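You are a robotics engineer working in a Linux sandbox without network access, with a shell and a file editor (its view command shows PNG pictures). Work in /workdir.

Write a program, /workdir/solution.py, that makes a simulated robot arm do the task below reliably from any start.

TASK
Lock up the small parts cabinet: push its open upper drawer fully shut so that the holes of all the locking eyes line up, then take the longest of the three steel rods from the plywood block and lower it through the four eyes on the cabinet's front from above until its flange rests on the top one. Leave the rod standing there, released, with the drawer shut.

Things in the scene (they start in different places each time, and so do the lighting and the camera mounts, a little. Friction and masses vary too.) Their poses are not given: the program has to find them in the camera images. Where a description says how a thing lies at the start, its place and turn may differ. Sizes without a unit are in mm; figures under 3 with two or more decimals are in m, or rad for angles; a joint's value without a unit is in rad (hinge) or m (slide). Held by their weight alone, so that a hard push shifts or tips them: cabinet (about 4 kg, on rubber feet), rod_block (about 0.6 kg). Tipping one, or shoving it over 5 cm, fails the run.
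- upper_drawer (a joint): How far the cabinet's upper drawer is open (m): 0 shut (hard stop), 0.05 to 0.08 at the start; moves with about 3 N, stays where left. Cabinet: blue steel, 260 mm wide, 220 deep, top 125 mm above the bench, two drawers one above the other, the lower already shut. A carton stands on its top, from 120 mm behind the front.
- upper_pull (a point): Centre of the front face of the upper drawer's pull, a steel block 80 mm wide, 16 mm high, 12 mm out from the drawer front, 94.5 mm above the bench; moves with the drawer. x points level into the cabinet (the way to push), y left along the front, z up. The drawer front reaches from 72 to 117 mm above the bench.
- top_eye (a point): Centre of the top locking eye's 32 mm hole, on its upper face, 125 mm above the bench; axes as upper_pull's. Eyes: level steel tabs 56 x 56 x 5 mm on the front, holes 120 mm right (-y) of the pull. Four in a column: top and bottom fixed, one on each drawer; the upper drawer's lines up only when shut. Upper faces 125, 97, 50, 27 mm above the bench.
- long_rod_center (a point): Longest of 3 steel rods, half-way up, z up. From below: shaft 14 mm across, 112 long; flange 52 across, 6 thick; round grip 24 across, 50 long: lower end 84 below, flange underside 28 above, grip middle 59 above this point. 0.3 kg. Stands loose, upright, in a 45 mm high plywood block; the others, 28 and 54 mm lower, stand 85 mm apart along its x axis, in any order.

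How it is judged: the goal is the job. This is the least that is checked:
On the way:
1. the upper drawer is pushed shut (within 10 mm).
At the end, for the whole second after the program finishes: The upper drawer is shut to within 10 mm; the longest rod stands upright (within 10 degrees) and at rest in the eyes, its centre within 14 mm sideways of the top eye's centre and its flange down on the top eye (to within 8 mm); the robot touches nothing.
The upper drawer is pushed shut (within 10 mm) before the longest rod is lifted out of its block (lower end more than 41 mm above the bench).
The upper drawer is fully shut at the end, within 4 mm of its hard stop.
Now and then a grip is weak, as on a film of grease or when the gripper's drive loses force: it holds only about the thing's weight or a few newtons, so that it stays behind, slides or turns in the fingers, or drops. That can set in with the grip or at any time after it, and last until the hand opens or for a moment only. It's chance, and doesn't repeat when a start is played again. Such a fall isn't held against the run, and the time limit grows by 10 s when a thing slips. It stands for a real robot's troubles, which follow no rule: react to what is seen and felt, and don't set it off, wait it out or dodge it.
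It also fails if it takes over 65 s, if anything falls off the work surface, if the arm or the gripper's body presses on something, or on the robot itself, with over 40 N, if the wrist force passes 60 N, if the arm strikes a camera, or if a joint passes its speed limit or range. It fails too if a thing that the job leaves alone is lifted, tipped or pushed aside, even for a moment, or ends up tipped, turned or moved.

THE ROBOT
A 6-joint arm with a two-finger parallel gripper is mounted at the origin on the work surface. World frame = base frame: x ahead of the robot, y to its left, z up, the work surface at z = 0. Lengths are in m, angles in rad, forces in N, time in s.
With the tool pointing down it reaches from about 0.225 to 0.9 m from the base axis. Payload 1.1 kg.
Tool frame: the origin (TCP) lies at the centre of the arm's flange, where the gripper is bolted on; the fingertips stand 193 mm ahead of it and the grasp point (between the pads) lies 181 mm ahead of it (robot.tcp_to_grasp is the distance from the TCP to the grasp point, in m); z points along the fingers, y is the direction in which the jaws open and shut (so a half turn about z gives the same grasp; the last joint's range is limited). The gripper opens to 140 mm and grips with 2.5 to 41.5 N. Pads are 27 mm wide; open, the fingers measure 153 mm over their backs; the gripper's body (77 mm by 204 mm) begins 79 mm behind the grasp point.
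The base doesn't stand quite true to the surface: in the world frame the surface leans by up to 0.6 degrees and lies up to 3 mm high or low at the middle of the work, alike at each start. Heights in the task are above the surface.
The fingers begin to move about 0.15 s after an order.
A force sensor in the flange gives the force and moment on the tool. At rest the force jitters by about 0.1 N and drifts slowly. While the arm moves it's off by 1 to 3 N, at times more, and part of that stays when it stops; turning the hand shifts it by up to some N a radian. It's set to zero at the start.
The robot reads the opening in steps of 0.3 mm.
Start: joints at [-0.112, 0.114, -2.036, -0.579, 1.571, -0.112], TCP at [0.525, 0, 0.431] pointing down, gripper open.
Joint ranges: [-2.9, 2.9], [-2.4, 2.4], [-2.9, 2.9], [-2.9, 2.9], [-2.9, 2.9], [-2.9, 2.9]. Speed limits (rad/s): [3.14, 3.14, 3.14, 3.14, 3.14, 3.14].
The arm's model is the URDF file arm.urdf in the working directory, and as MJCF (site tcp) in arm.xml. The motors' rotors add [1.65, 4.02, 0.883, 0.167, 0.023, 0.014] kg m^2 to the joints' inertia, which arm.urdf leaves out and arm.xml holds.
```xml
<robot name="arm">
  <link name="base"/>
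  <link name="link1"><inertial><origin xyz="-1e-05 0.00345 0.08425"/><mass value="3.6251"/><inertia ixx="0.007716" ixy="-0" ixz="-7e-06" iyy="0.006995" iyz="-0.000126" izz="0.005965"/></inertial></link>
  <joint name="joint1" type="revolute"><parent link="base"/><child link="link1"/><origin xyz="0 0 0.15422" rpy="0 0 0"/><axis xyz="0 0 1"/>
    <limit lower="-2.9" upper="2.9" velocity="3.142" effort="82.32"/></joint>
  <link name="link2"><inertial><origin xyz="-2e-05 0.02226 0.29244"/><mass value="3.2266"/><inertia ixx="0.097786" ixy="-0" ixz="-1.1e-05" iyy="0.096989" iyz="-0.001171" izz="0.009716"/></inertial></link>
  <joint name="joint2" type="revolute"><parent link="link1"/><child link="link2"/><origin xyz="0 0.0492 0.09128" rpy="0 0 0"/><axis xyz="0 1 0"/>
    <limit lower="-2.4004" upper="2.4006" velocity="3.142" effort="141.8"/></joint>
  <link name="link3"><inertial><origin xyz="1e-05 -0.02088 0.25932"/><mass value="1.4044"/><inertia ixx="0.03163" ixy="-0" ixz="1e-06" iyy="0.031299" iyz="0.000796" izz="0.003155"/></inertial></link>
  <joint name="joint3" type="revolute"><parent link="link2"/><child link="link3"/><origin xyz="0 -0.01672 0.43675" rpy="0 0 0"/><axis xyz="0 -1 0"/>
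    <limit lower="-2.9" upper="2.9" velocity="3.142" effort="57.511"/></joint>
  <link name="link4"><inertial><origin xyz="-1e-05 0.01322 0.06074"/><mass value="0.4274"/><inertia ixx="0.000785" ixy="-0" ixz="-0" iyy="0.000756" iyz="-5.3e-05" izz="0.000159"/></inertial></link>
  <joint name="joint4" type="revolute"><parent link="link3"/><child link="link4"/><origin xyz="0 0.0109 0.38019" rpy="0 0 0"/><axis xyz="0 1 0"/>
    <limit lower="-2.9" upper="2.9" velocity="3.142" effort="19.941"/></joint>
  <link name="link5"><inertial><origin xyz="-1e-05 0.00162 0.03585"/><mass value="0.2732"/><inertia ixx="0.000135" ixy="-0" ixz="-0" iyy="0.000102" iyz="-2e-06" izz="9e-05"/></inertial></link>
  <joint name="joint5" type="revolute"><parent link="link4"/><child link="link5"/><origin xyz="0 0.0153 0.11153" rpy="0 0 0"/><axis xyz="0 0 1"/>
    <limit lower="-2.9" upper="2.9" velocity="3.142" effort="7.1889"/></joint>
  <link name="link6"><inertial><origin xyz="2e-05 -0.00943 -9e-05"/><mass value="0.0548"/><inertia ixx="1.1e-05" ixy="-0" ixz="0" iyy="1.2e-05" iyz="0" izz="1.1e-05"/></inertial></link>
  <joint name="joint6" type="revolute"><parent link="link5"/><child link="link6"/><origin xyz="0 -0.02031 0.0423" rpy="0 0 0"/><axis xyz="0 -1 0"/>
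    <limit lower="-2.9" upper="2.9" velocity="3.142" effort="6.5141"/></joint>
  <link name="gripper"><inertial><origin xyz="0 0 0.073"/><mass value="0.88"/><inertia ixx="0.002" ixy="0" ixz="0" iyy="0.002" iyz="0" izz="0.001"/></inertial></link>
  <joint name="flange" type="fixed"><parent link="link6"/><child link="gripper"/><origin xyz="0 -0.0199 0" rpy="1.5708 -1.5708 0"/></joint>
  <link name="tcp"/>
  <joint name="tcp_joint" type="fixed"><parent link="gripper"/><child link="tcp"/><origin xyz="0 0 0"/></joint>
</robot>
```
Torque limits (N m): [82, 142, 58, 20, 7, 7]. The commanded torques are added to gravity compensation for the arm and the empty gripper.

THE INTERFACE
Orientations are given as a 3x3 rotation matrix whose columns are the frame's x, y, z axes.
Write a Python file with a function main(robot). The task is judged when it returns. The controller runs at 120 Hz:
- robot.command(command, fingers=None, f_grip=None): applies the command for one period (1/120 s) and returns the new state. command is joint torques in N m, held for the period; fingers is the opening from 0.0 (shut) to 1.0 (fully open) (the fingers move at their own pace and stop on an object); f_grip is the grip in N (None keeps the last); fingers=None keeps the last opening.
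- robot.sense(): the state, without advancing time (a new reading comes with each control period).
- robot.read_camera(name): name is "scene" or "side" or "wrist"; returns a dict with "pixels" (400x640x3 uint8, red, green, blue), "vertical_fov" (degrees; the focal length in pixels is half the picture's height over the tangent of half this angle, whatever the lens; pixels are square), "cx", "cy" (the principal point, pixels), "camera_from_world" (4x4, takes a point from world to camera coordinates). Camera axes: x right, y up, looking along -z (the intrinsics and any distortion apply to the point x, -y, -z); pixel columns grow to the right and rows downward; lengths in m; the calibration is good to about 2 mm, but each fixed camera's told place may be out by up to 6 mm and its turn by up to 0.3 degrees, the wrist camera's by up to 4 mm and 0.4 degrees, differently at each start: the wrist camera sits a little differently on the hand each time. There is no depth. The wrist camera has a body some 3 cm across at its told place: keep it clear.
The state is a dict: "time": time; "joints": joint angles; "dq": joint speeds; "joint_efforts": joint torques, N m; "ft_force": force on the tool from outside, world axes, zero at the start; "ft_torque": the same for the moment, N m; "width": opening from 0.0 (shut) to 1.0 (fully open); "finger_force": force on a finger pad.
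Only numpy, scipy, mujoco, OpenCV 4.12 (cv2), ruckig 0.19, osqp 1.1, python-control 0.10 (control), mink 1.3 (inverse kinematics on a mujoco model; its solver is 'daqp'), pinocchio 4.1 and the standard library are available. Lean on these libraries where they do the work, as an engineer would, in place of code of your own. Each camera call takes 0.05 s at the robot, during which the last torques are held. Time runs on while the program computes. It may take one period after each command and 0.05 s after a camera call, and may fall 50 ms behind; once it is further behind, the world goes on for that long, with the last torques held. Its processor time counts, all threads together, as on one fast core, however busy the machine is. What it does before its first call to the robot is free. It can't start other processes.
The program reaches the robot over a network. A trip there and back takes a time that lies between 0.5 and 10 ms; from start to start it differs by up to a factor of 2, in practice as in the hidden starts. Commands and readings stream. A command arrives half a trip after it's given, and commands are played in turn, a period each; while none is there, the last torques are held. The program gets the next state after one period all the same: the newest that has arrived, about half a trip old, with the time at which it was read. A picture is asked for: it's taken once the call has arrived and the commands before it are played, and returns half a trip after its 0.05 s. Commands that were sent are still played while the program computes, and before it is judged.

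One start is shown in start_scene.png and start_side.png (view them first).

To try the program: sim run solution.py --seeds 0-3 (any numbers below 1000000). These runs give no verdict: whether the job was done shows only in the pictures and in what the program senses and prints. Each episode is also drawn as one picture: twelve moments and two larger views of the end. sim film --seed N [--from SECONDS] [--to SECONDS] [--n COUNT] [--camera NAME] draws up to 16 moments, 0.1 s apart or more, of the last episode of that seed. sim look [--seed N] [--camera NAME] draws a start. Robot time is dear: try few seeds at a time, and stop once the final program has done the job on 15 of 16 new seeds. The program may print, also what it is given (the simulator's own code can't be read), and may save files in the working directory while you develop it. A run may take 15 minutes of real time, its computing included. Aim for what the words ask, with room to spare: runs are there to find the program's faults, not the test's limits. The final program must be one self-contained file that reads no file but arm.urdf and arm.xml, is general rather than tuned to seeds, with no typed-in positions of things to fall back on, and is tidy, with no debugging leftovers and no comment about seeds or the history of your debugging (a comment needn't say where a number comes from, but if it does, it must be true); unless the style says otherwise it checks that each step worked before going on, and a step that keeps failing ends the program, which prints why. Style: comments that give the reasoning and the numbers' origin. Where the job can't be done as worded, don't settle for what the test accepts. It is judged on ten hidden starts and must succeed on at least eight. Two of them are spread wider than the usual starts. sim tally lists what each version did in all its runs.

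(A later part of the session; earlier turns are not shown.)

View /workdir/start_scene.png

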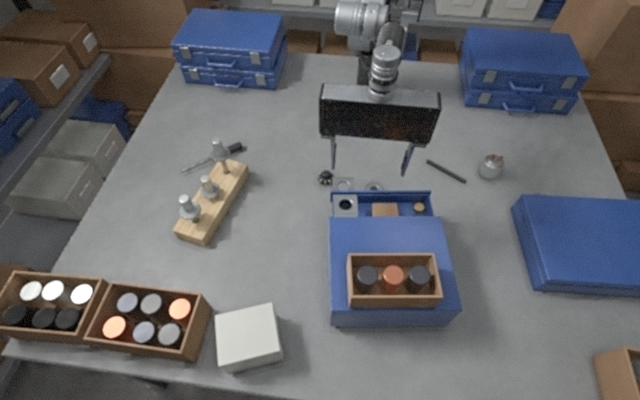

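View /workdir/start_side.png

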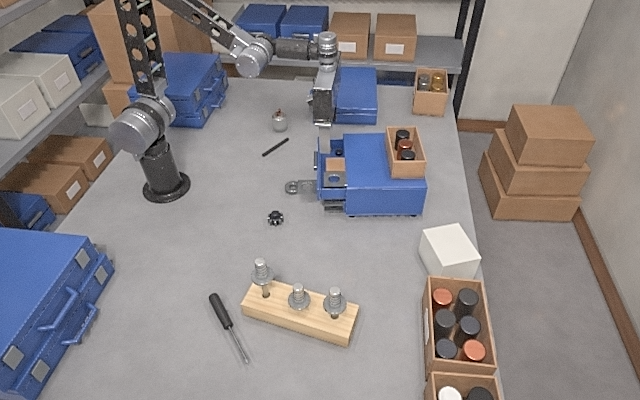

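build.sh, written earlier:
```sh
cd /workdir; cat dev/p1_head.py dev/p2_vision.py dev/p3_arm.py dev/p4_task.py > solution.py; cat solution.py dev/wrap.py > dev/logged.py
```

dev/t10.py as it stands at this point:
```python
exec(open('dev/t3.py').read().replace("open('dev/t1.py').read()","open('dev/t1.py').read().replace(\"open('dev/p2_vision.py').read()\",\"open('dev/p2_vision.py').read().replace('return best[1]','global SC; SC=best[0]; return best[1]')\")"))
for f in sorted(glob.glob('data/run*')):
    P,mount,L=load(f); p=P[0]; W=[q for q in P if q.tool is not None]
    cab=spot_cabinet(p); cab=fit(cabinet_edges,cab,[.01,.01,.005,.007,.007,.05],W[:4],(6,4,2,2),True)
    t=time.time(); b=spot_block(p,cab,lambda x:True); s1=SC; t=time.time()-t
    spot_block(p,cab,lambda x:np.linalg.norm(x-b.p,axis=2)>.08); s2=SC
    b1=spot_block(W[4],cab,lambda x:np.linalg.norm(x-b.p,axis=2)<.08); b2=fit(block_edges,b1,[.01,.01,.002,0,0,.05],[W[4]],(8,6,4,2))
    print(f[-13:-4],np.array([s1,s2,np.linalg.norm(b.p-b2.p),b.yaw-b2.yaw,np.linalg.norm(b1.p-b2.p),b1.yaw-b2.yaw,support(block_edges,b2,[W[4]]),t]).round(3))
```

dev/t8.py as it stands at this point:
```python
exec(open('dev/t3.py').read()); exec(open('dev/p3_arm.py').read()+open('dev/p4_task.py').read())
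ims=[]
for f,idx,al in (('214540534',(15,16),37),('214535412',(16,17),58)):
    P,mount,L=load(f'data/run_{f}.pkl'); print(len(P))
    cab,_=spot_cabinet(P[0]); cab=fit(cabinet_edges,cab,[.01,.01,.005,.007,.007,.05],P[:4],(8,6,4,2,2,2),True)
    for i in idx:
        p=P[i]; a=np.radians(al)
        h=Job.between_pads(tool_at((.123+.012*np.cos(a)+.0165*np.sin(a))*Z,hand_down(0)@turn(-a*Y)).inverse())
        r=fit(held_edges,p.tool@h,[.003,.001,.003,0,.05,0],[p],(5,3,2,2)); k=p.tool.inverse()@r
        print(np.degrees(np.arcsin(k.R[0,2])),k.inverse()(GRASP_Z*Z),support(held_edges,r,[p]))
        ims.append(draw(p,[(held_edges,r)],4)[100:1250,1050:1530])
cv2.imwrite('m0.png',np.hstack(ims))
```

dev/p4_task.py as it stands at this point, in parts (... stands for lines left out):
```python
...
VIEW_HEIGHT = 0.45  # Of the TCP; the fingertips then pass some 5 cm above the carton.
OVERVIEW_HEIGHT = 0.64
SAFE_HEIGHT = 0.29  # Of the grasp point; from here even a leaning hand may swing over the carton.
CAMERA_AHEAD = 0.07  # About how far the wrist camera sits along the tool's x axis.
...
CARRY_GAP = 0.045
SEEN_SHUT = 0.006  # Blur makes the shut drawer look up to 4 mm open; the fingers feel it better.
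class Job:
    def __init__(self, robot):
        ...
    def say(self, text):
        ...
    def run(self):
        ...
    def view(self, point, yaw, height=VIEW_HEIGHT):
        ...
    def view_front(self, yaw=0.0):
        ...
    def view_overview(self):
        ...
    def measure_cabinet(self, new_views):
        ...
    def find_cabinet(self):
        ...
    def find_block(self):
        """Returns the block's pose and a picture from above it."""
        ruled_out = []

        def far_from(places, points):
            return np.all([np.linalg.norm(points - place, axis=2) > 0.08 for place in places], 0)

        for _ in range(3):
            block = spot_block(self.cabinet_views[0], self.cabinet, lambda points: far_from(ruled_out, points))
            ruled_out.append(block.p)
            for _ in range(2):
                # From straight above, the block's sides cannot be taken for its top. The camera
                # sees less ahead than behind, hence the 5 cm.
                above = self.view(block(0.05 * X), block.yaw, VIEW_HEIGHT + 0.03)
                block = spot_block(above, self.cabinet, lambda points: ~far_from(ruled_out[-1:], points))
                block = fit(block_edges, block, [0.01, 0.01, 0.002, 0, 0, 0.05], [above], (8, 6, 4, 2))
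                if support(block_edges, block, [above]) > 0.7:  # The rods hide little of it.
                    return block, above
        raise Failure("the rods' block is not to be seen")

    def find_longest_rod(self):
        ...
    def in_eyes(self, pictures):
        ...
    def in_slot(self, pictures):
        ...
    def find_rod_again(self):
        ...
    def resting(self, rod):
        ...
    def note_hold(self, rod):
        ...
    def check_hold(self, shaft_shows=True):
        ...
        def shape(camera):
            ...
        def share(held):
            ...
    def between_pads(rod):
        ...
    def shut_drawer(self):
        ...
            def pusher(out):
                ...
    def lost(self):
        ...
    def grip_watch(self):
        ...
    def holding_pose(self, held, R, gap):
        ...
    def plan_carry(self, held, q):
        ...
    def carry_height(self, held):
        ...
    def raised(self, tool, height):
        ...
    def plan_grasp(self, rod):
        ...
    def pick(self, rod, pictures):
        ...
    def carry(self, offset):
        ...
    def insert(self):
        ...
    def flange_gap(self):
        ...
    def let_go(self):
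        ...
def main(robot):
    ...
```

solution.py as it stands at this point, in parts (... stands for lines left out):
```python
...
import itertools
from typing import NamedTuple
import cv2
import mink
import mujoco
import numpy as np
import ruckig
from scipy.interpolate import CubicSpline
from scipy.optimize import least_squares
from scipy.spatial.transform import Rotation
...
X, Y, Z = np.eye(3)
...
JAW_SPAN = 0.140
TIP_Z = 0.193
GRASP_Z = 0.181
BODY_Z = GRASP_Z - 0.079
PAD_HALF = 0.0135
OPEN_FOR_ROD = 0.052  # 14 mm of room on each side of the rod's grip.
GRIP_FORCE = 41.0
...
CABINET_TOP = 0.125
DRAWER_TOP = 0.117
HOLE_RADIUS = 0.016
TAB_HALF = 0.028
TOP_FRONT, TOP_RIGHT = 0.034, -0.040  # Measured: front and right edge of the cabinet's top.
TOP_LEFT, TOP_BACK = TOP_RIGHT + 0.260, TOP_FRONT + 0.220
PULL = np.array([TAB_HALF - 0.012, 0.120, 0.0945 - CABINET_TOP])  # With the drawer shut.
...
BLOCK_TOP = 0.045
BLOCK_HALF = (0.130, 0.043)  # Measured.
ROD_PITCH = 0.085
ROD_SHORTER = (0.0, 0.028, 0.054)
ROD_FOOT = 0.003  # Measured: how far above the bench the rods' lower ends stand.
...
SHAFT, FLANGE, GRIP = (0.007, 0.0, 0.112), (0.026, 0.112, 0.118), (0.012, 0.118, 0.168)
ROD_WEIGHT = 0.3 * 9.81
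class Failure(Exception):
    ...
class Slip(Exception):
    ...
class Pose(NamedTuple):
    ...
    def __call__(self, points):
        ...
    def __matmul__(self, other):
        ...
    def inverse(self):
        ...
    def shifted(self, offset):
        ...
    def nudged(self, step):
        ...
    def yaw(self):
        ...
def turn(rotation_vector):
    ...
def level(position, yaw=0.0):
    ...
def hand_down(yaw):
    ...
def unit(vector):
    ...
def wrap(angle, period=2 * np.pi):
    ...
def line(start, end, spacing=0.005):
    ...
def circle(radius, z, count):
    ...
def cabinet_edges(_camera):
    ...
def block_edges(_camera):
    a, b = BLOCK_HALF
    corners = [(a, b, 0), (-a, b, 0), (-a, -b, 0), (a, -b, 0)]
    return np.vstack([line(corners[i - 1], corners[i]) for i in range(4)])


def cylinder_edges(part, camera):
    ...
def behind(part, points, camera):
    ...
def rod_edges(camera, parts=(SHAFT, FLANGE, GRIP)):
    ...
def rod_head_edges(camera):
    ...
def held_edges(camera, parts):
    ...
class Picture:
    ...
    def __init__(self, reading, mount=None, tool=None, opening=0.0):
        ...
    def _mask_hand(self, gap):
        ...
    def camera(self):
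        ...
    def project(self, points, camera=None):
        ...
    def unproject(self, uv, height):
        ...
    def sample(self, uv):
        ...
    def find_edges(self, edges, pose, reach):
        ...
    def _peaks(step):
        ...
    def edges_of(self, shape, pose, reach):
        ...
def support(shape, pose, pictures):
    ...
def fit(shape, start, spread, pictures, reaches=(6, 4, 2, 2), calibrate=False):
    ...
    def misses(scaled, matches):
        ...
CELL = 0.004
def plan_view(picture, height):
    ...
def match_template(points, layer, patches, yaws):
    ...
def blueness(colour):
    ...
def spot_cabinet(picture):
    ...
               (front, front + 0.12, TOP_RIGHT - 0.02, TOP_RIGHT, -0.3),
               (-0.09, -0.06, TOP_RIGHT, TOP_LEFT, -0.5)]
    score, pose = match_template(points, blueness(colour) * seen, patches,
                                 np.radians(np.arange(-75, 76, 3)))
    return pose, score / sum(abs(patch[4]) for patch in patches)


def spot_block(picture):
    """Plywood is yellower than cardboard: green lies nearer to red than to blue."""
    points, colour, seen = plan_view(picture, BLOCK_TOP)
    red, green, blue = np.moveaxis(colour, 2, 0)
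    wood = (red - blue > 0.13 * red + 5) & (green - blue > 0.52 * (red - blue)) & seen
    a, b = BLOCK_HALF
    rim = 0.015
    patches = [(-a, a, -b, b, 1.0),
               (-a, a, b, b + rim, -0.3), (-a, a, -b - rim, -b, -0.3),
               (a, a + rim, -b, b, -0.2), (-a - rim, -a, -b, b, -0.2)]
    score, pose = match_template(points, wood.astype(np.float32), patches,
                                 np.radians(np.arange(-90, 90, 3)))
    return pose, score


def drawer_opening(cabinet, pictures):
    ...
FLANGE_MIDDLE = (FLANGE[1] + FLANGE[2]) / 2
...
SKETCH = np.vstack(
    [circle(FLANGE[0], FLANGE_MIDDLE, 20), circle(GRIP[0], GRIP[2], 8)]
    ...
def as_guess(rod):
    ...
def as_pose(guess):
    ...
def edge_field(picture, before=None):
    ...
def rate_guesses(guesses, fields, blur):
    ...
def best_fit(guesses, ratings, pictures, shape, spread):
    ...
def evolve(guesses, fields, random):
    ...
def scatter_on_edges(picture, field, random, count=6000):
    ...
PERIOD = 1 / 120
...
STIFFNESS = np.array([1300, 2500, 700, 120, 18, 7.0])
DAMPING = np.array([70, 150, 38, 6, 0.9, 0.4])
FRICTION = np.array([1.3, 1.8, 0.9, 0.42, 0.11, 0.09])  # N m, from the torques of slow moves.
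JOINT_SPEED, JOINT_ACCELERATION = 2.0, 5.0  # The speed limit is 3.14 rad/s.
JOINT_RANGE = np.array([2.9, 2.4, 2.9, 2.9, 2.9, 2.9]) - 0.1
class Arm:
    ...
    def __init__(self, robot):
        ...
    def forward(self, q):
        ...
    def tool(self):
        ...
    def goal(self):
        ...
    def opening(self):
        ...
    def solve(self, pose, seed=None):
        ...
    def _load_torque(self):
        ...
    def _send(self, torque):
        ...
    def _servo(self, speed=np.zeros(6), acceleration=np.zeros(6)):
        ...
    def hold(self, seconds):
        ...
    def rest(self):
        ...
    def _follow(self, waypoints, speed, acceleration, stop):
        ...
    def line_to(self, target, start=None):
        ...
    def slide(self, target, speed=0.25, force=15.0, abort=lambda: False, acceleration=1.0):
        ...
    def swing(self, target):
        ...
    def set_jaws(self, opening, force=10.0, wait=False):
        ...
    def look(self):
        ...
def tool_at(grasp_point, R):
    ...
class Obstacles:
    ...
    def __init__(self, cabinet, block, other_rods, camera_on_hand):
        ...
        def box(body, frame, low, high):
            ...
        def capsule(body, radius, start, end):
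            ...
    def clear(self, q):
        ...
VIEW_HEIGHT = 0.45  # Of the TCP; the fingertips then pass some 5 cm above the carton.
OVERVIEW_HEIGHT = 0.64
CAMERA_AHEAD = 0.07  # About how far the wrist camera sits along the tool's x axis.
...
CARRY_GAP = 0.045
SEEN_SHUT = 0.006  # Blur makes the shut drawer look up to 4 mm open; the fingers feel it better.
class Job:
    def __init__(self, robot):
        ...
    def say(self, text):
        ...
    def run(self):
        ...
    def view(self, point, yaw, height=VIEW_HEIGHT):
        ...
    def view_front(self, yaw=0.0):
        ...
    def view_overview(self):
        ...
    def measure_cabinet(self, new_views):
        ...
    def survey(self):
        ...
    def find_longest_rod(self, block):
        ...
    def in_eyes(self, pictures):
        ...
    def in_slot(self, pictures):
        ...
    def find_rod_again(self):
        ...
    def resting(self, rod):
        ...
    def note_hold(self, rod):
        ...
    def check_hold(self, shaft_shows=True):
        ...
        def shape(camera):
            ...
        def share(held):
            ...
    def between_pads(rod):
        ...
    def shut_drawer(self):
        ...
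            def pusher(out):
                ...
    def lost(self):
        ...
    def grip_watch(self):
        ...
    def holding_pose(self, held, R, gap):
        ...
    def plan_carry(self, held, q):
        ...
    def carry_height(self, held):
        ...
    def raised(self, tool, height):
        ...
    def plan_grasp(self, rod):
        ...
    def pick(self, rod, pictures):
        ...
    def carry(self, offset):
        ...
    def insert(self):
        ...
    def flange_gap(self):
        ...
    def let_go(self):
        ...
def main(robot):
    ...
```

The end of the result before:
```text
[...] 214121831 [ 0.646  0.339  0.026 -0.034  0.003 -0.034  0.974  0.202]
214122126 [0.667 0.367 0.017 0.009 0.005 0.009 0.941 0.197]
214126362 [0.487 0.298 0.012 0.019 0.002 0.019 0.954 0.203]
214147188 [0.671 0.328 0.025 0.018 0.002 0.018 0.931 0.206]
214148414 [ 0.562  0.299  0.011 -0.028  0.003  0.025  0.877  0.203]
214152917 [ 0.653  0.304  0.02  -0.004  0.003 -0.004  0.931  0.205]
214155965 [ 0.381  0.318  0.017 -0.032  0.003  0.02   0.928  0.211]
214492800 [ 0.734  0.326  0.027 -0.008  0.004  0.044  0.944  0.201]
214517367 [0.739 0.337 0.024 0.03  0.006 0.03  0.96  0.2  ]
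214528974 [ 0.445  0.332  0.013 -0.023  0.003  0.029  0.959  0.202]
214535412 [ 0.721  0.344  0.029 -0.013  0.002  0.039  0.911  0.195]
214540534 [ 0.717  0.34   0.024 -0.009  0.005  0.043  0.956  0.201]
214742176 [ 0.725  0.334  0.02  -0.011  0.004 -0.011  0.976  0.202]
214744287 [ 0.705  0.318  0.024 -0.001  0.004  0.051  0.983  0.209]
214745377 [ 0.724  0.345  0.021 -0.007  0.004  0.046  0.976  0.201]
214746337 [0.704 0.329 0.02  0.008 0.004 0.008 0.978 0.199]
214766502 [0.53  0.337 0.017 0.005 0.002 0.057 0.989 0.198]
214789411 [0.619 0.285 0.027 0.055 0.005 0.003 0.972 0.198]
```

```bash
cd /workdir; python - <<'E'
s=open('dev/p2_vision.py').read()
a=s.index('def spot_block'); b=s.index('    a, b = BLOCK_HALF',a)
s=s[:a]+'''def spot_block(pictures, cabinet, allowed):
    """The likeliest pose of the block among the places for which `allowed(points)` is true.

    Plywood and cardboard are much alike in colour, so the block is told from the cartons by its
    size and by the bare bench round it.
    """
    warm = np.float32(0.5)  # For what no picture shows.
    for picture in reversed(pictures):  # The first has the last word; the others fill its gaps.
        points, colour, seen = plan_view(picture, BLOCK_TOP)
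        # The carton on the cabinet is nearly the block's size, so what shows over the cabinet is void.
        over = cabinet.inverse()(picture.unproject(picture.project(points), CABINET_TOP + 0.04))[..., :2]
        void = np.all((over > (TOP_FRONT, TOP_RIGHT - 0.02)) & (over < (TOP_BACK + 0.05, TOP_LEFT + 0.05)), 2)
        # Most of the rest is the grey bench, which gives the light's colour.
        red, _, blue = np.moveaxis(colour / np.median(colour[seen & ~void], 0), 2, 0)
        warm = np.where(seen, (red - blue > 0.11 * red) & ~void, warm).astype(np.float32)
'''+s[b:]
open('dev/p2_vision.py','w').write(s)
s=open('dev/p4_task.py').read()
s=s.replace("spot_block(self.cabinet_views[0],","spot_block(self.cabinet_views,").replace("spot_block(above,","spot_block([above],")
open('dev/p4_task.py','w').write(s)
E
sed -i 's/spot_block(p,/spot_block(W[:4],/; s/spot_block(W\[4\],/spot_block([W[4]],/' dev/t10.py; python dev/t10.py; sh dev/build.sh; sed -n '/^# The job/,$p' solution.py
```

```text
214049239 [0.716 0.333 0.02  0.023 0.001 0.023 0.976 0.235]
214051961 [0.642 0.307 0.022 0.084 0.005 0.032 0.926 0.227]
214121464 [ 0.627  0.292  0.013 -0.001  0.001 -0.001  0.915  0.229]
214121831 [ 0.662  0.365  0.026  0.019  0.003 -0.034  0.974  0.224]
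214122126 [0.668 0.347 0.017 0.009 0.002 0.009 0.942 0.223]
214126362 [0.618 0.296 0.012 0.019 0.002 0.019 0.954 0.24 ]
214147188 [0.682 0.34  0.025 0.018 0.002 0.018 0.931 0.22 ]
214148414 [ 0.632  0.314  0.011 -0.028  0.003  0.025  0.877  0.214]
214152917 [ 0.652  0.295  0.016 -0.004  0.003 -0.004  0.931  0.225]
214155965 [ 0.444  0.321  0.019 -0.189  0.003  0.02   0.928  0.217]
214492800 [ 0.747  0.372  0.026 -0.008  0.004  0.044  0.944  0.22 ]
214517367 [0.758 0.36  0.024 0.03  0.006 0.03  0.96  0.22 ]
214528974 [ 0.503  0.36   0.028 -0.18   0.003  0.029  0.959  0.226]
214535412 [ 0.804  0.39   0.028 -0.013  0.002  0.039  0.911  0.222]
214540534 [ 0.727  0.37   0.021 -0.009  0.005  0.043  0.956  0.223]
214742176 [ 0.72   0.328  0.017 -0.011  0.004 -0.011  0.976  0.221]
214744287 [ 0.716  0.329  0.024 -0.001  0.004  0.051  0.983  0.222]
214745377 [ 0.712  0.337  0.018 -0.007  0.004  0.046  0.976  0.234]
214746337 [0.715 0.33  0.019 0.008 0.004 0.008 0.978 0.242]
214766502 [0.577 0.299 0.016 0.005 0.002 0.057 0.989 0.244]
214789411 [0.74  0.301 0.026 0.003 0.005 0.003 0.972 0.242]
# The job

VIEW_HEIGHT = 0.45  # Of the TCP; the fingertips then pass some 5 cm above the carton.
OVERVIEW_HEIGHT = 0.64
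SAFE_HEIGHT = 0.29  # Of the grasp point; from here even a leaning hand may swing over the carton.
CAMERA_AHEAD = 0.07  # About how far the wrist camera sits along the tool's x axis.
# The rod's lower end is carried this far above the top eye: the rod would leave the fingers before
# it slid down far enough to strike the cabinet.
CARRY_GAP = 0.045
SEEN_SHUT = 0.006  # Blur makes the shut drawer look up to 4 mm open; the fingers feel it better.


class Job:
    def __init__(self, robot):
        self.arm = Arm(robot)
        self.random = np.random.default_rng(0)
        self.cabinet = self.cabinet_views = None
        self.slot = None  # The longest rod's pose in the block.
        self.obstacles = None
        self.overview = None  # The bench before the rod was touched.
        self.held = None  # The rod's pose in the tool frame.

    def say(self, text):
        print(f"{self.arm.state['time']:5.1f} s: {text}")

    def run(self):
        self.find_cabinet()
        self.shut_drawer()
        rod, pictures = self.find_longest_rod()
        for _ in range(5):
            try:
                self.pick(rod, pictures)
                self.insert()
            except Slip as slip:
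                self.say(slip)
            at_eyes = np.hypot(*(self.arm.tool(GRASP_Z * Z) - self.cabinet.p)[:2]) < 0.08
            pictures = [self.let_go()]
            rod = None
            if at_eyes:
                pictures.append(self.view_front())
                rod = self.in_eyes(pictures)
            if rod is None:
                rod, pictures = self.find_rod_again()
            flange = self.cabinet.inverse()(rod(FLANGE[1] * Z))
            if np.hypot(*flange[:2]) < 0.012 and abs(flange[2]) < 0.007 and rod.R[2, 2] > 0.98:
                break
        else:
            raise Failure("the rod is still not in the eyes after five tries")
        opening = drawer_opening(self.cabinet, [self.view_front()])
        if opening > SEEN_SHUT:
            raise Failure(f"the rod is in, but the drawer stands {1000 * opening:.0f} mm open")
        self.say("done: the drawer is shut and the rod stands in the eyes")

    # Looking

    def view(self, point, yaw, height=VIEW_HEIGHT):
        """A picture with the camera above a point, or as near to that as the arm reaches well."""
        R = hand_down(yaw)
        place = (point - CAMERA_AHEAD * R[:, 0])[:2]
        place = unit(place) * np.clip(np.linalg.norm(place), 0.28, 0.75)
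        self.arm.swing(Pose(R, np.r_[place, height]))
        return self.arm.look()

    def view_front(self, yaw=0.0):
        """From above the cabinet's front edge, between the eye and the pull."""
        return self.view(self.cabinet([TOP_FRONT, 0.05, 0]), self.cabinet.yaw + yaw)

    def view_overview(self):
        """From high above the rod's way to the cabinet; the camera sees less ahead than behind."""
        return self.view((self.slot.p + self.cabinet.p) / 2 + 0.08 * X, 0.0, OVERVIEW_HEIGHT)

    def measure_cabinet(self, new_views):
        self.cabinet_views += new_views
        self.cabinet = fit(cabinet_edges, self.cabinet, [0.01, 0.01, 0.005, 0.007, 0.007, 0.05],
                           self.cabinet_views, (6, 4, 2, 2, 2), calibrate=True)
        # A right fit shows 0.7 to 0.9 of the edges, a wrong one about 0.3.
        if min(support(cabinet_edges, self.cabinet, [view]) for view in new_views) < 0.5:
            raise Failure("the cabinet's edges do not match the pictures")

    def find_cabinet(self):
        arm = self.arm
        arm.set_jaws(0.0)  # Shut fingers hide least, and they are what pushes the drawer.
        # Raised from the start pose and tipped so that the part of the picture that the hand
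        # leaves free is centred on the middle of the arm's reach.
        above_start = np.r_[arm.goal.p[:2] - [0.025, 0], OVERVIEW_HEIGHT]
        for aside in (0.0, 0.12, -0.12):  # Glare or the fingers may spoil one viewpoint.
            arm.swing(Pose(turn(-0.14 * Y) @ hand_down(0), above_start + aside * Y))
            arm.hold(0.2)
            picture = arm.look()
            self.cabinet = fit(cabinet_edges, spot_cabinet(picture), [0.01, 0.01, 0.003, 0, 0, 0.05],
                               [picture])
            if support(cabinet_edges, self.cabinet, [picture]) > 0.6:
                break
        else:
            raise Failure("the cabinet is not to be seen")
        # An error in the camera's mount turns with the hand, so two nearly opposite turns reveal it.
        self.cabinet_views = [picture]
        self.measure_cabinet([self.view_front(1.3), self.view_front(-1.3)])
        self.say(f"top eye at {self.cabinet.p.round(3)}, cabinet turned {self.cabinet.yaw:.2f} rad")

    def find_block(self):
        """Returns the block's pose and a picture from above it."""
        ruled_out = []

        def far_from(places, points):
            return np.all([np.linalg.norm(points - place, axis=2) > 0.08 for place in places], 0)

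        for _ in range(3):
            block = spot_block(self.cabinet_views, self.cabinet, lambda points: far_from(ruled_out, points))
            ruled_out.append(block.p)
            for _ in range(2):
                # From straight above, the block's sides cannot be taken for its top. The camera
                # sees less ahead than behind, hence the 5 cm.
                above = self.view(block(0.05 * X), block.yaw, VIEW_HEIGHT + 0.03)
                block = spot_block([above], self.cabinet, lambda points: ~far_from(ruled_out[-1:], points))
                block = fit(block_edges, block, [0.01, 0.01, 0.002, 0, 0, 0.05], [above], (8, 6, 4, 2))
                if support(block_edges, block, [above]) > 0.7:  # The rods hide little of it.
                    return block, above
        raise Failure("the rods' block is not to be seen")

    def find_longest_rod(self):
        """Returns the rod's pose and the pictures that show it."""
        block, above = self.find_block()
        # Slanting views, such as those taken of the cabinet, tell the rods' heights apart.
        pictures = [above, self.cabinet_views[0], self.cabinet_views[-1]]
        rods = [[block @ level([slot * ROD_PITCH, 0, ROD_FOOT - BLOCK_TOP - shorter])
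                 for shorter in ROD_SHORTER] for slot in (-1, 0, 1)]
        for aside in (0.12, -0.12, None):
            votes = np.array([[support(rod_head_edges, rod, pictures) for rod in row] for row in rods])
            orders = sorted(itertools.permutations(range(3)), key=lambda o: -votes[range(3), o].sum())
            lead = votes[range(3), orders[0]].sum() - votes[range(3), orders[1]].sum()
            self.say(f"DBG block {support(block_edges, block, [above]):.2f} lead {lead:.2f}")
            if lead > 0.2:  # It is mostly about 0.5.
                break
            if aside is None:
                raise Failure("cannot tell which rod is the longest")
            pictures.append(self.view(block([0.05, aside, 0]), block.yaw))
        standing = [row[size] for row, size in zip(rods, orders[0])]
        self.slot = fit(rod_head_edges, standing.pop(orders[0].index(0)),
                        [0.003, 0.003, 0.002, 0, 0, 0], pictures, (4, 2, 2))
        self.obstacles = Obstacles(self.cabinet, block, standing, above.tool.inverse()(above.camera.p))
        self.overview = self.view_overview()
        self.say(f"longest rod at {self.slot.p.round(3)}")
        return self.slot, [above, self.overview]

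    def in_eyes(self, pictures):
        """The rod's pose if it stands in the eyes; else None."""
        play = np.arange(-0.009, 0.0091, 0.003)
        # With its lower end caught on one of the lower two eyes it would stand 14 or 37 mm higher.
        guesses = np.array([np.r_[self.cabinet([x, y, FLANGE_MIDDLE - FLANGE[1] + gap]), Z]
                            for x in play for y in play for gap in (0, 0.014, 0.037)])
        ratings = rate_guesses(guesses, [(p, edge_field(p)) for p in pictures], 1)
        rod, share = best_fit(guesses, ratings, pictures, rod_head_edges, [0.004] * 3 + [0] * 3)
        flange = self.cabinet.inverse()(rod(FLANGE[1] * Z))
        self.say(f"DBG seated {share:.2f} {flange}")
        return rod if share > 0.54 else None  # The empty eyes' rims pass for up to half a rod.

    def in_slot(self, pictures):
        """The rod's pose if it stands in its hole, where it can lean by some 6 degrees; else None."""
        leans = np.arange(-0.12, 0.121, 0.015)
        guesses = np.array([as_guess(self.slot.nudged(np.array([0, 0, 0, a, b, 0])))
                            for a in leans for b in leans])
        ratings = rate_guesses(guesses, [(p, edge_field(p)) for p in pictures], 1)
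        rod, share = best_fit(guesses, ratings, pictures, rod_head_edges,
                              [0.001, 0.001, 0.002, 0.03, 0.03, 0])
        self.say(f"DBG in_slot {share:.2f} {rod.p - self.slot.p} {rod.R[:, 2]}")
        return rod if share > 0.55 else None

    def find_rod_again(self):
        """The rod's pose after a slip, and the pictures that show it."""
        self.arm.set_jaws(0.0)  # As in the overview that the new one is compared with.
        for _ in range(3):  # It may still be rolling.
            overview = self.view_overview()
            if self.in_slot([overview]) is not None:
                pictures = [overview, self.view(self.slot.p + 0.04 * X, 0.0)]
                rod = self.in_slot(pictures)
                if rod is not None:
                    self.say("the rod stands in the block")
                    return rod, pictures
            news = (overview, edge_field(overview, self.overview))
            guesses, ratings = evolve(scatter_on_edges(*news, self.random), [news], self.random)
            rough = as_pose(guesses[ratings.argmax()])
            # Two closer views, from either side of the rod, give its height and slope.
            middle = rough(GRIP[2] / 2 * Z)
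            pictures = [self.view(middle + 0.03 * X + side * rough.R[:, 1], 0.0) for side in (-0.07, 0.07)]
            if np.hypot(*(middle - self.cabinet.p)[:2]) < 0.08:
                rod = self.in_eyes(pictures)
                if rod is not None:
                    return rod, pictures
            fields = [news] + [(picture, edge_field(picture)) for picture in pictures]
            guesses = np.vstack([guesses, scatter_on_edges(*news, self.random, 3000)])
            rod, share = best_fit(*evolve(guesses, fields, self.random), pictures, rod_edges,
                                  [0.005, 0.005, 0.005, 0.05, 0.05, 0])
            self.say(f"DBG lost {ratings.max():.2f} {as_guess(rough)} -> {as_guess(rod)} {share:.2f}")
            if share > 0.45:  # Highlights along a shiny rod can bring a right fit down to 0.5.
                self.say(f"the rod has fallen to {rod(FLANGE[1] * Z).round(3)}")
                return self.resting(rod), pictures
        raise Failure("the rod has fallen and cannot be found")

    def resting(self, rod):
        """Put a lying rod's lower end and flange on the bench if they are seen that near to it.

        That gives its slope better than pictures from above do.
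        """
        if rod.R[2, 2] > 0.7:
            return rod
        bench = (self.cabinet.p[2] - CABINET_TOP + self.slot.p[2] - ROD_FOOT) / 2
        end, flange = rod.p.copy(), rod(FLANGE_MIDDLE * Z)
        for point, radius, doubt in ((end, SHAFT[0], 0.010), (flange, FLANGE[0], 0.005)):
            if point[2] < bench + radius + doubt:
                point[2] = bench + radius
        return as_pose(np.r_[flange, unit(flange - end)])

    def note_hold(self, rod):
        """Record how the rod sits in the hand, while it still stands or lies where it was found.

        Seen from the wrist, 1 mm along the pads looks like a slide of 3 mm, so that offset is
        fitted now, when no slide can have happened.
        """
        picture = self.arm.look()
        rod = picture.tool @ self.between_pads(picture.tool.inverse() @ rod)
        rod = fit(lambda camera: held_edges(camera, (FLANGE, GRIP)), rod, [0.002, 0, 0, 0, 0, 0],
                  [picture], (3, 2, 2))
        self.held = picture.tool.inverse() @ rod

    def check_hold(self, shaft_shows=True):
        """Look at the rod in the hand and bring `held` up to date.

        Between flat pads it can slide along its axis, and swing towards hanging plumb.
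        """
        picture = self.arm.look()
        if self.lost():
            raise Slip("the rod has left the fingers")
        tool, grasp = picture.tool, level(GRASP_Z * Z)
        axis, up = self.held.R[:, 2], tool.R[2]
        to_plumb = wrap(np.arctan2(up[0], up[2]) - np.arctan2(axis[0], axis[2]))
        to_plumb *= abs(to_plumb) > 0.04  # Less than that cannot be seen.
        # A slanted grip's angle is less sure than a straight one's, and easier to see.
        slanted = abs(axis[0]) > 0.2
        doubt = 0.12 * (slanted and shaft_shows)
        swings = 0.02 * np.arange(round((min(to_plumb, 0) - doubt) / 0.02),
                                  round((max(to_plumb, 0) + doubt) / 0.02) + 1)
        # The fingertips cannot pass the flange, and beyond the grip's end there is nothing to hold.
        depth = self.held.inverse()(grasp.p)[2]
        slides = 0.002 * np.arange(round((FLANGE[2] + 0.012 - depth) / 0.002),
                                   round((GRIP[2] + 0.012 - depth) / 0.002))
        swung = [grasp @ Pose(turn(swing * Y), np.zeros(3)) @ grasp.inverse() @ self.held for swing in swings]
        options = [pose.shifted(-slid * pose.R[:, 2]) for pose in swung for slid in slides]
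        guesses = np.array([as_guess(tool @ option) for option in options])
        ratings = rate_guesses(guesses, [(picture, edge_field(picture))], 1)

        # Where only a slide is in question, the shaft's far end would add more error than news.
        parts = (SHAFT, FLANGE, GRIP) if shaft_shows and len(swings) > 1 else (FLANGE, GRIP)

        def shape(camera):
            return held_edges(camera, parts)

        def share(held):
            return support(shape, tool @ held, [picture])

        best = sorted((options[i] for i in np.argsort(-ratings)[:100]), key=share)[-5:]
        if slanted and shaft_shows:
            best = [tool.inverse() @ fit(shape, tool @ held, [0.002, 0, 0.002, 0, 0.02, 0], [picture], (3, 2))
                    for held in best]
        best = max(best, key=share)
        self.say(f"DBG hold {len(options)} {share(self.held):.2f} {share(best):.2f} {best.p - self.held.p} {best.R[:, 2]} {self.arm.state['finger_force']:.1f}")
        shift = self.held.inverse()(best.p)
        # Smaller gains come about by chance, and smaller shifts from the camera's own errors.
        if share(best) > share(self.held) + 0.1 and (abs(shift[0]) > 0.002 or abs(shift[2]) > 0.007):
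            self.say(f"the rod's lower end has shifted {1000 * np.linalg.norm(shift):.0f} mm in the hand")
            self.held = best

    @staticmethod
    def between_pads(rod):
        """The nearest pose, in the tool frame, that flat pads allow: the axis in the plane y = 0."""
        flange, axis = np.split(as_guess(rod) * [1, 0, 1, 1, 0, 1], 2)
        axis = unit(axis)
        return Pose(np.column_stack([np.cross(Y, axis), Y, axis]), flange - FLANGE_MIDDLE * axis)

    # The drawer

    def shut_drawer(self):
        arm = self.arm
        opening = drawer_opening(self.cabinet, self.cabinet_views[1:])
        for _ in range(3):
            self.say(f"drawer {1000 * opening:.0f} mm open")
            before = self.cabinet

            def pusher(out):
                """The shut fingers' front edges on the pull, the drawer being `out` open.

                The tips reach 6 mm below the pull's middle and so pass over things on the bench.
                """
                return tool_at(before(PULL + [-out - PAD_HALF, 0, 0.006]), hand_down(before.yaw))

            start = pusher(opening + 0.02)
            arm.swing(start.shifted(0.15 * Z))
            if not arm.slide(start, 0.2, 8):
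                arm.slide(start.shifted(0.15 * Z), force=30)
                raise Failure("the fingers met something on their way down to the drawer's pull")
            arm.hold(0.15)
            # The drawer takes about 3 N. Some 10 N more means the hard stop, and that is still far
            # less than would move 4 kg on rubber.
            arm.slide(pusher(0.010), 0.08, 12)
            stopped = not arm.slide(pusher(-0.012), 0.02, 9)
            arm.hold(0.1)
            stop = arm.tool(GRASP_Z * Z)
            back = arm.goal.shifted(-0.015 * before.R[:, 0])
            arm.slide(back, 0.1, 30)
            arm.slide(back.shifted(0.15 * Z))
            picture = self.view_front()
            now = fit(cabinet_edges, before, [0.01, 0.01, 0, 0, 0, 0.05], [picture], (8, 4, 2, 2))
            if np.linalg.norm(now.p - before.p) > 0.003:  # Shifted: the earlier views are out of date.
                self.cabinet = now
            else:
                self.measure_cabinet([picture])
            opening = drawer_opening(self.cabinet, [picture])
            felt = PULL[0] - PAD_HALF - self.cabinet.inverse()(stop)[0]
            self.say(f"DBG {stopped} felt {felt:.4f} seen {opening:.4f}")
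            if stopped and felt < 0.003 and opening < SEEN_SHUT:
                self.say("drawer shut")
                return
        raise Failure("the drawer does not shut")

    # The rod

    def lost(self):
        return self.arm.opening < 2 * GRIP[0] - 0.005

    def grip_watch(self):
        """A test for a move's `abort`: the rod is gone, or the pads' force has just sagged."""
        firm = self.arm.state["finger_force"]
        return lambda: self.lost() or self.arm.state["finger_force"] < 0.8 * firm

    def holding_pose(self, held, R, gap):
        """The tool pose that holds the rod over the hole, its lower end `gap` above the top eye."""
        return Pose(R, self.cabinet(gap * Z) - R @ held.p)

    def plan_carry(self, held, q):
        """From joint angles q, the tool orientation that stands the rod upright with the least
        turning and leaves room for the hand all the way down into the eyes; or None."""
        start = self.arm.forward(q)
        upright = Rotation.align_vectors(self.cabinet.R[:, 2], (start @ held).R[:, 2])[0].as_matrix()
        for yaw in sorted(np.radians(np.arange(-180, 180, 20)), key=abs):
            R = turn(yaw * self.cabinet.R[:, 2]) @ upright @ start.R
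            down = self.holding_pose(held, R, -SHAFT[2])
            if self.obstacles.clear(self.arm.solve(down)):
                way = self.arm.line_to(self.holding_pose(held, R, CARRY_GAP), q)
                way_down = way and self.arm.line_to(down, way[-1])
                if way_down and all(map(self.obstacles.clear, way + way_down)):
                    return R
        return None

    def carry_height(self, held):
        """The grasp point's height from which the rod, however turned, clears the eye by CARRY_GAP."""
        return self.cabinet.p[2] + CARRY_GAP + held.inverse()(GRASP_Z * Z)[2]

    def raised(self, tool, height):
        return tool.shifted(max(0.0, height - tool(GRASP_Z * Z)[2]) * Z)

    def plan_grasp(self, rod):
        """The tool's pose in the rod's frame.

        A standing rod is taken along its axis. A lying one is taken aslant, so that the hand leans
        about as much one way when it picks as the other way when it inserts.
        """
        options = []
        for slant in np.radians([0, 20, 40, 50, 60, 70, 80, 90]):
            # The pads' foremost corner stays 5 to 8 mm from the flange: a deep grip leaves most
            # room to slide.
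            height = (FLANGE[2] + 0.005 + (TIP_Z - GRASP_Z) * np.cos(slant)
                      + (PAD_HALF + 0.003) * np.sin(slant))
            for roll in np.radians(np.arange(0, 360, 10)):
                grasp = tool_at(height * Z, hand_down(roll) @ turn(-slant * Y))
                tool = rod @ grasp
                lean = np.arccos(np.clip(-tool.R[2, 2], -1, 1))
                if lean < 1.0:
                    options.append((lean ** 2 + slant ** 2 + 0.01 * abs(tool.yaw), grasp))
                    if slant > 0.8:  # With the fingertips only, for a rod that leans on something.
                        options.append((options[-1][0] + 0.5, grasp @ level(-0.007 * Z)))
        for _, grasp in sorted(options, key=lambda option: option[0]):
            tool, held = rod @ grasp, grasp.inverse()
            poses = (tool, tool @ level(-0.04 * Z), tool @ level(-0.08 * Z), tool.shifted(0.05 * Z),
                     self.raised(tool, self.carry_height(held)))
            if (all(self.obstacles.clear(self.arm.solve(pose)) for pose in poses)
                    and self.plan_carry(held, self.arm.solve(poses[-1])) is not None):
                return grasp
        raise Failure("the hand cannot get at the rod where it is")

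    def pick(self, rod, pictures):
        """Grip the rod and lift it clear."""
        arm = self.arm
        arm.set_jaws(OPEN_FOR_ROD)
        grasp = self.plan_grasp(rod)
        ready = rod @ grasp @ level(-0.08 * Z)
        arm.swing(self.raised(ready, SAFE_HEIGHT))
        if not arm.slide(ready, 0.25, 8):
            raise Slip("the hand met something on its way to the rod")
        close = arm.look()
        standing = rod.R[2, 2] > 0.98
        shape = rod_head_edges if standing else rod_edges
        slope = 0.0 if standing else 0.02
        rod = fit(shape, rod, [0.003, 0.003, 0.002, slope, slope, 0], pictures + [close], (4, 2, 2))
        self.say(f"DBG close {support(shape, rod, [close]):.2f} {as_guess(rod)} tool {(rod @ grasp).R[:, 2]}")
        if support(shape, rod, [close]) < 0.3:
            raise Slip("the rod is not where it was seen")
        rod = self.resting(rod)
        if not arm.slide(rod @ grasp, 0.12, 7):
            raise Slip("the fingers met something beside the rod")
        arm.hold(0.1)
        arm.set_jaws(0.0, GRIP_FORCE, wait=True)
        if abs(arm.opening - 2 * GRIP[0]) > 0.004 or arm.state["finger_force"] < 0.8 * GRIP_FORCE:
            raise Slip("the grip is not firm")
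        self.note_hold(rod)
        self.say("rod gripped")

        gripped = arm.goal
        arm.load = ROD_WEIGHT
        if not arm.slide(self.raised(gripped, self.carry_height(self.held)), 0.18, 15, self.grip_watch()):
            # While the rod is still in its hole, or just off the bench, it is safest to set it down
            # again and take a new grip.
            if arm.goal.p[2] - gripped.p[2] < 0.04 and not self.lost():
                arm.slide(gripped, 0.05, 6)
                raise Slip("the grip gave or the rod caught as it was lifted, so it was set down")

    def carry(self, offset):
        """Bring the rod upright over the eyes, looking at it again whenever the grip gives."""
        arm = self.arm
        for _ in range(6):
            self.check_hold()
            rod = self.cabinet.inverse() @ arm.goal @ self.held
            if np.hypot(*(rod.p - offset)[:2]) < 0.002 and rod.R[2, 2] > np.cos(0.02) and rod.p[2] > 0.003:
                return
            # A weak grip has little to spare for speeding up.
            acceleration = 1.0 if arm.state["finger_force"] > 0.8 * GRIP_FORCE else 0.4
            watch = self.grip_watch()
            high = self.raised(arm.goal, self.carry_height(self.held))
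            if high.p[2] - arm.goal.p[2] > 0.005 and not arm.slide(high, 0.18, 15, watch, acceleration):
                continue
            arm.rest()
            R = self.plan_carry(self.held, arm.q)
            if R is None:
                raise Failure("the rod has turned in the fingers so that it cannot be stood in the eyes")
            # The sensor's zero shifts as the hand turns, hence the wide force limit.
            arm.slide(self.holding_pose(self.held, R, CARRY_GAP).shifted(self.cabinet.R @ offset),
                      0.35, 25, watch, acceleration)
        raise Failure("the rod cannot be brought over the eyes")

    def insert(self):
        """Lower the rod through the eyes until its flange is felt on the top one."""
        arm, up = self.arm, self.cabinet.R[:, 2]
        # The hole leaves 9 mm all round. The pads fix the rod in one direction, so if it still
        # catches, the error lies along them.
        for along in (0.0, 0.0, 0.005, -0.005):
            pads = np.cross(arm.goal.R[:, 1], up) @ self.cabinet.R
            self.carry(along * unit(pads))
            # Brisk until 10 mm remain, then slowly until it is felt to bear.
            if arm.slide(arm.goal.shifted((0.010 - self.flange_gap()) * up), 0.07, 6, self.lost):
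                arm.slide(arm.goal.shifted(-0.020 * up), 0.02, 5, self.lost)
            if self.lost() or self.flange_gap() > 0.007:  # Stopped early: slid, or caught?
                self.check_hold(shaft_shows=False)
            self.say(f"DBG gap {self.flange_gap():.4f}")
            if self.flange_gap() < 0.007:
                self.say("flange on the top eye")
                return
            if along < 0 and self.flange_gap() < 0.045:
                return  # Stopped there every time: an unseen slide is likelier. Let go and look.
            self.say(f"the rod caught with its flange {1000 * self.flange_gap():.0f} mm up")
            arm.slide(self.raised(arm.goal, self.carry_height(self.held)), 0.12, 25, self.lost)
        raise Failure("the rod does not go through the eyes")

    def flange_gap(self):
        return (self.cabinet.inverse() @ self.arm.tool @ self.held)(FLANGE[1] * Z)[2]

    def let_go(self):
        """Open, draw the fingers back the way they came, and go up. Returns a picture from there."""
        arm = self.arm
        arm.load = 0.0
        arm.set_jaws(OPEN_FOR_ROD, GRIP_FORCE, wait=True)
        if arm.goal(GRASP_Z * Z)[2] < SAFE_HEIGHT:
            if arm.goal.R[2, 2] > -0.99:
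                arm.slide(arm.goal @ level(-0.06 * Z), 0.15, 25)
            arm.slide(self.raised(arm.goal, SAFE_HEIGHT), 0.25, 25)
        return arm.look()


def main(robot):
    job = Job(robot)
    try:
        job.run()
    except Failure as failure:
        job.say(f"giving up: {failure}")
        job.arm.rest()
```

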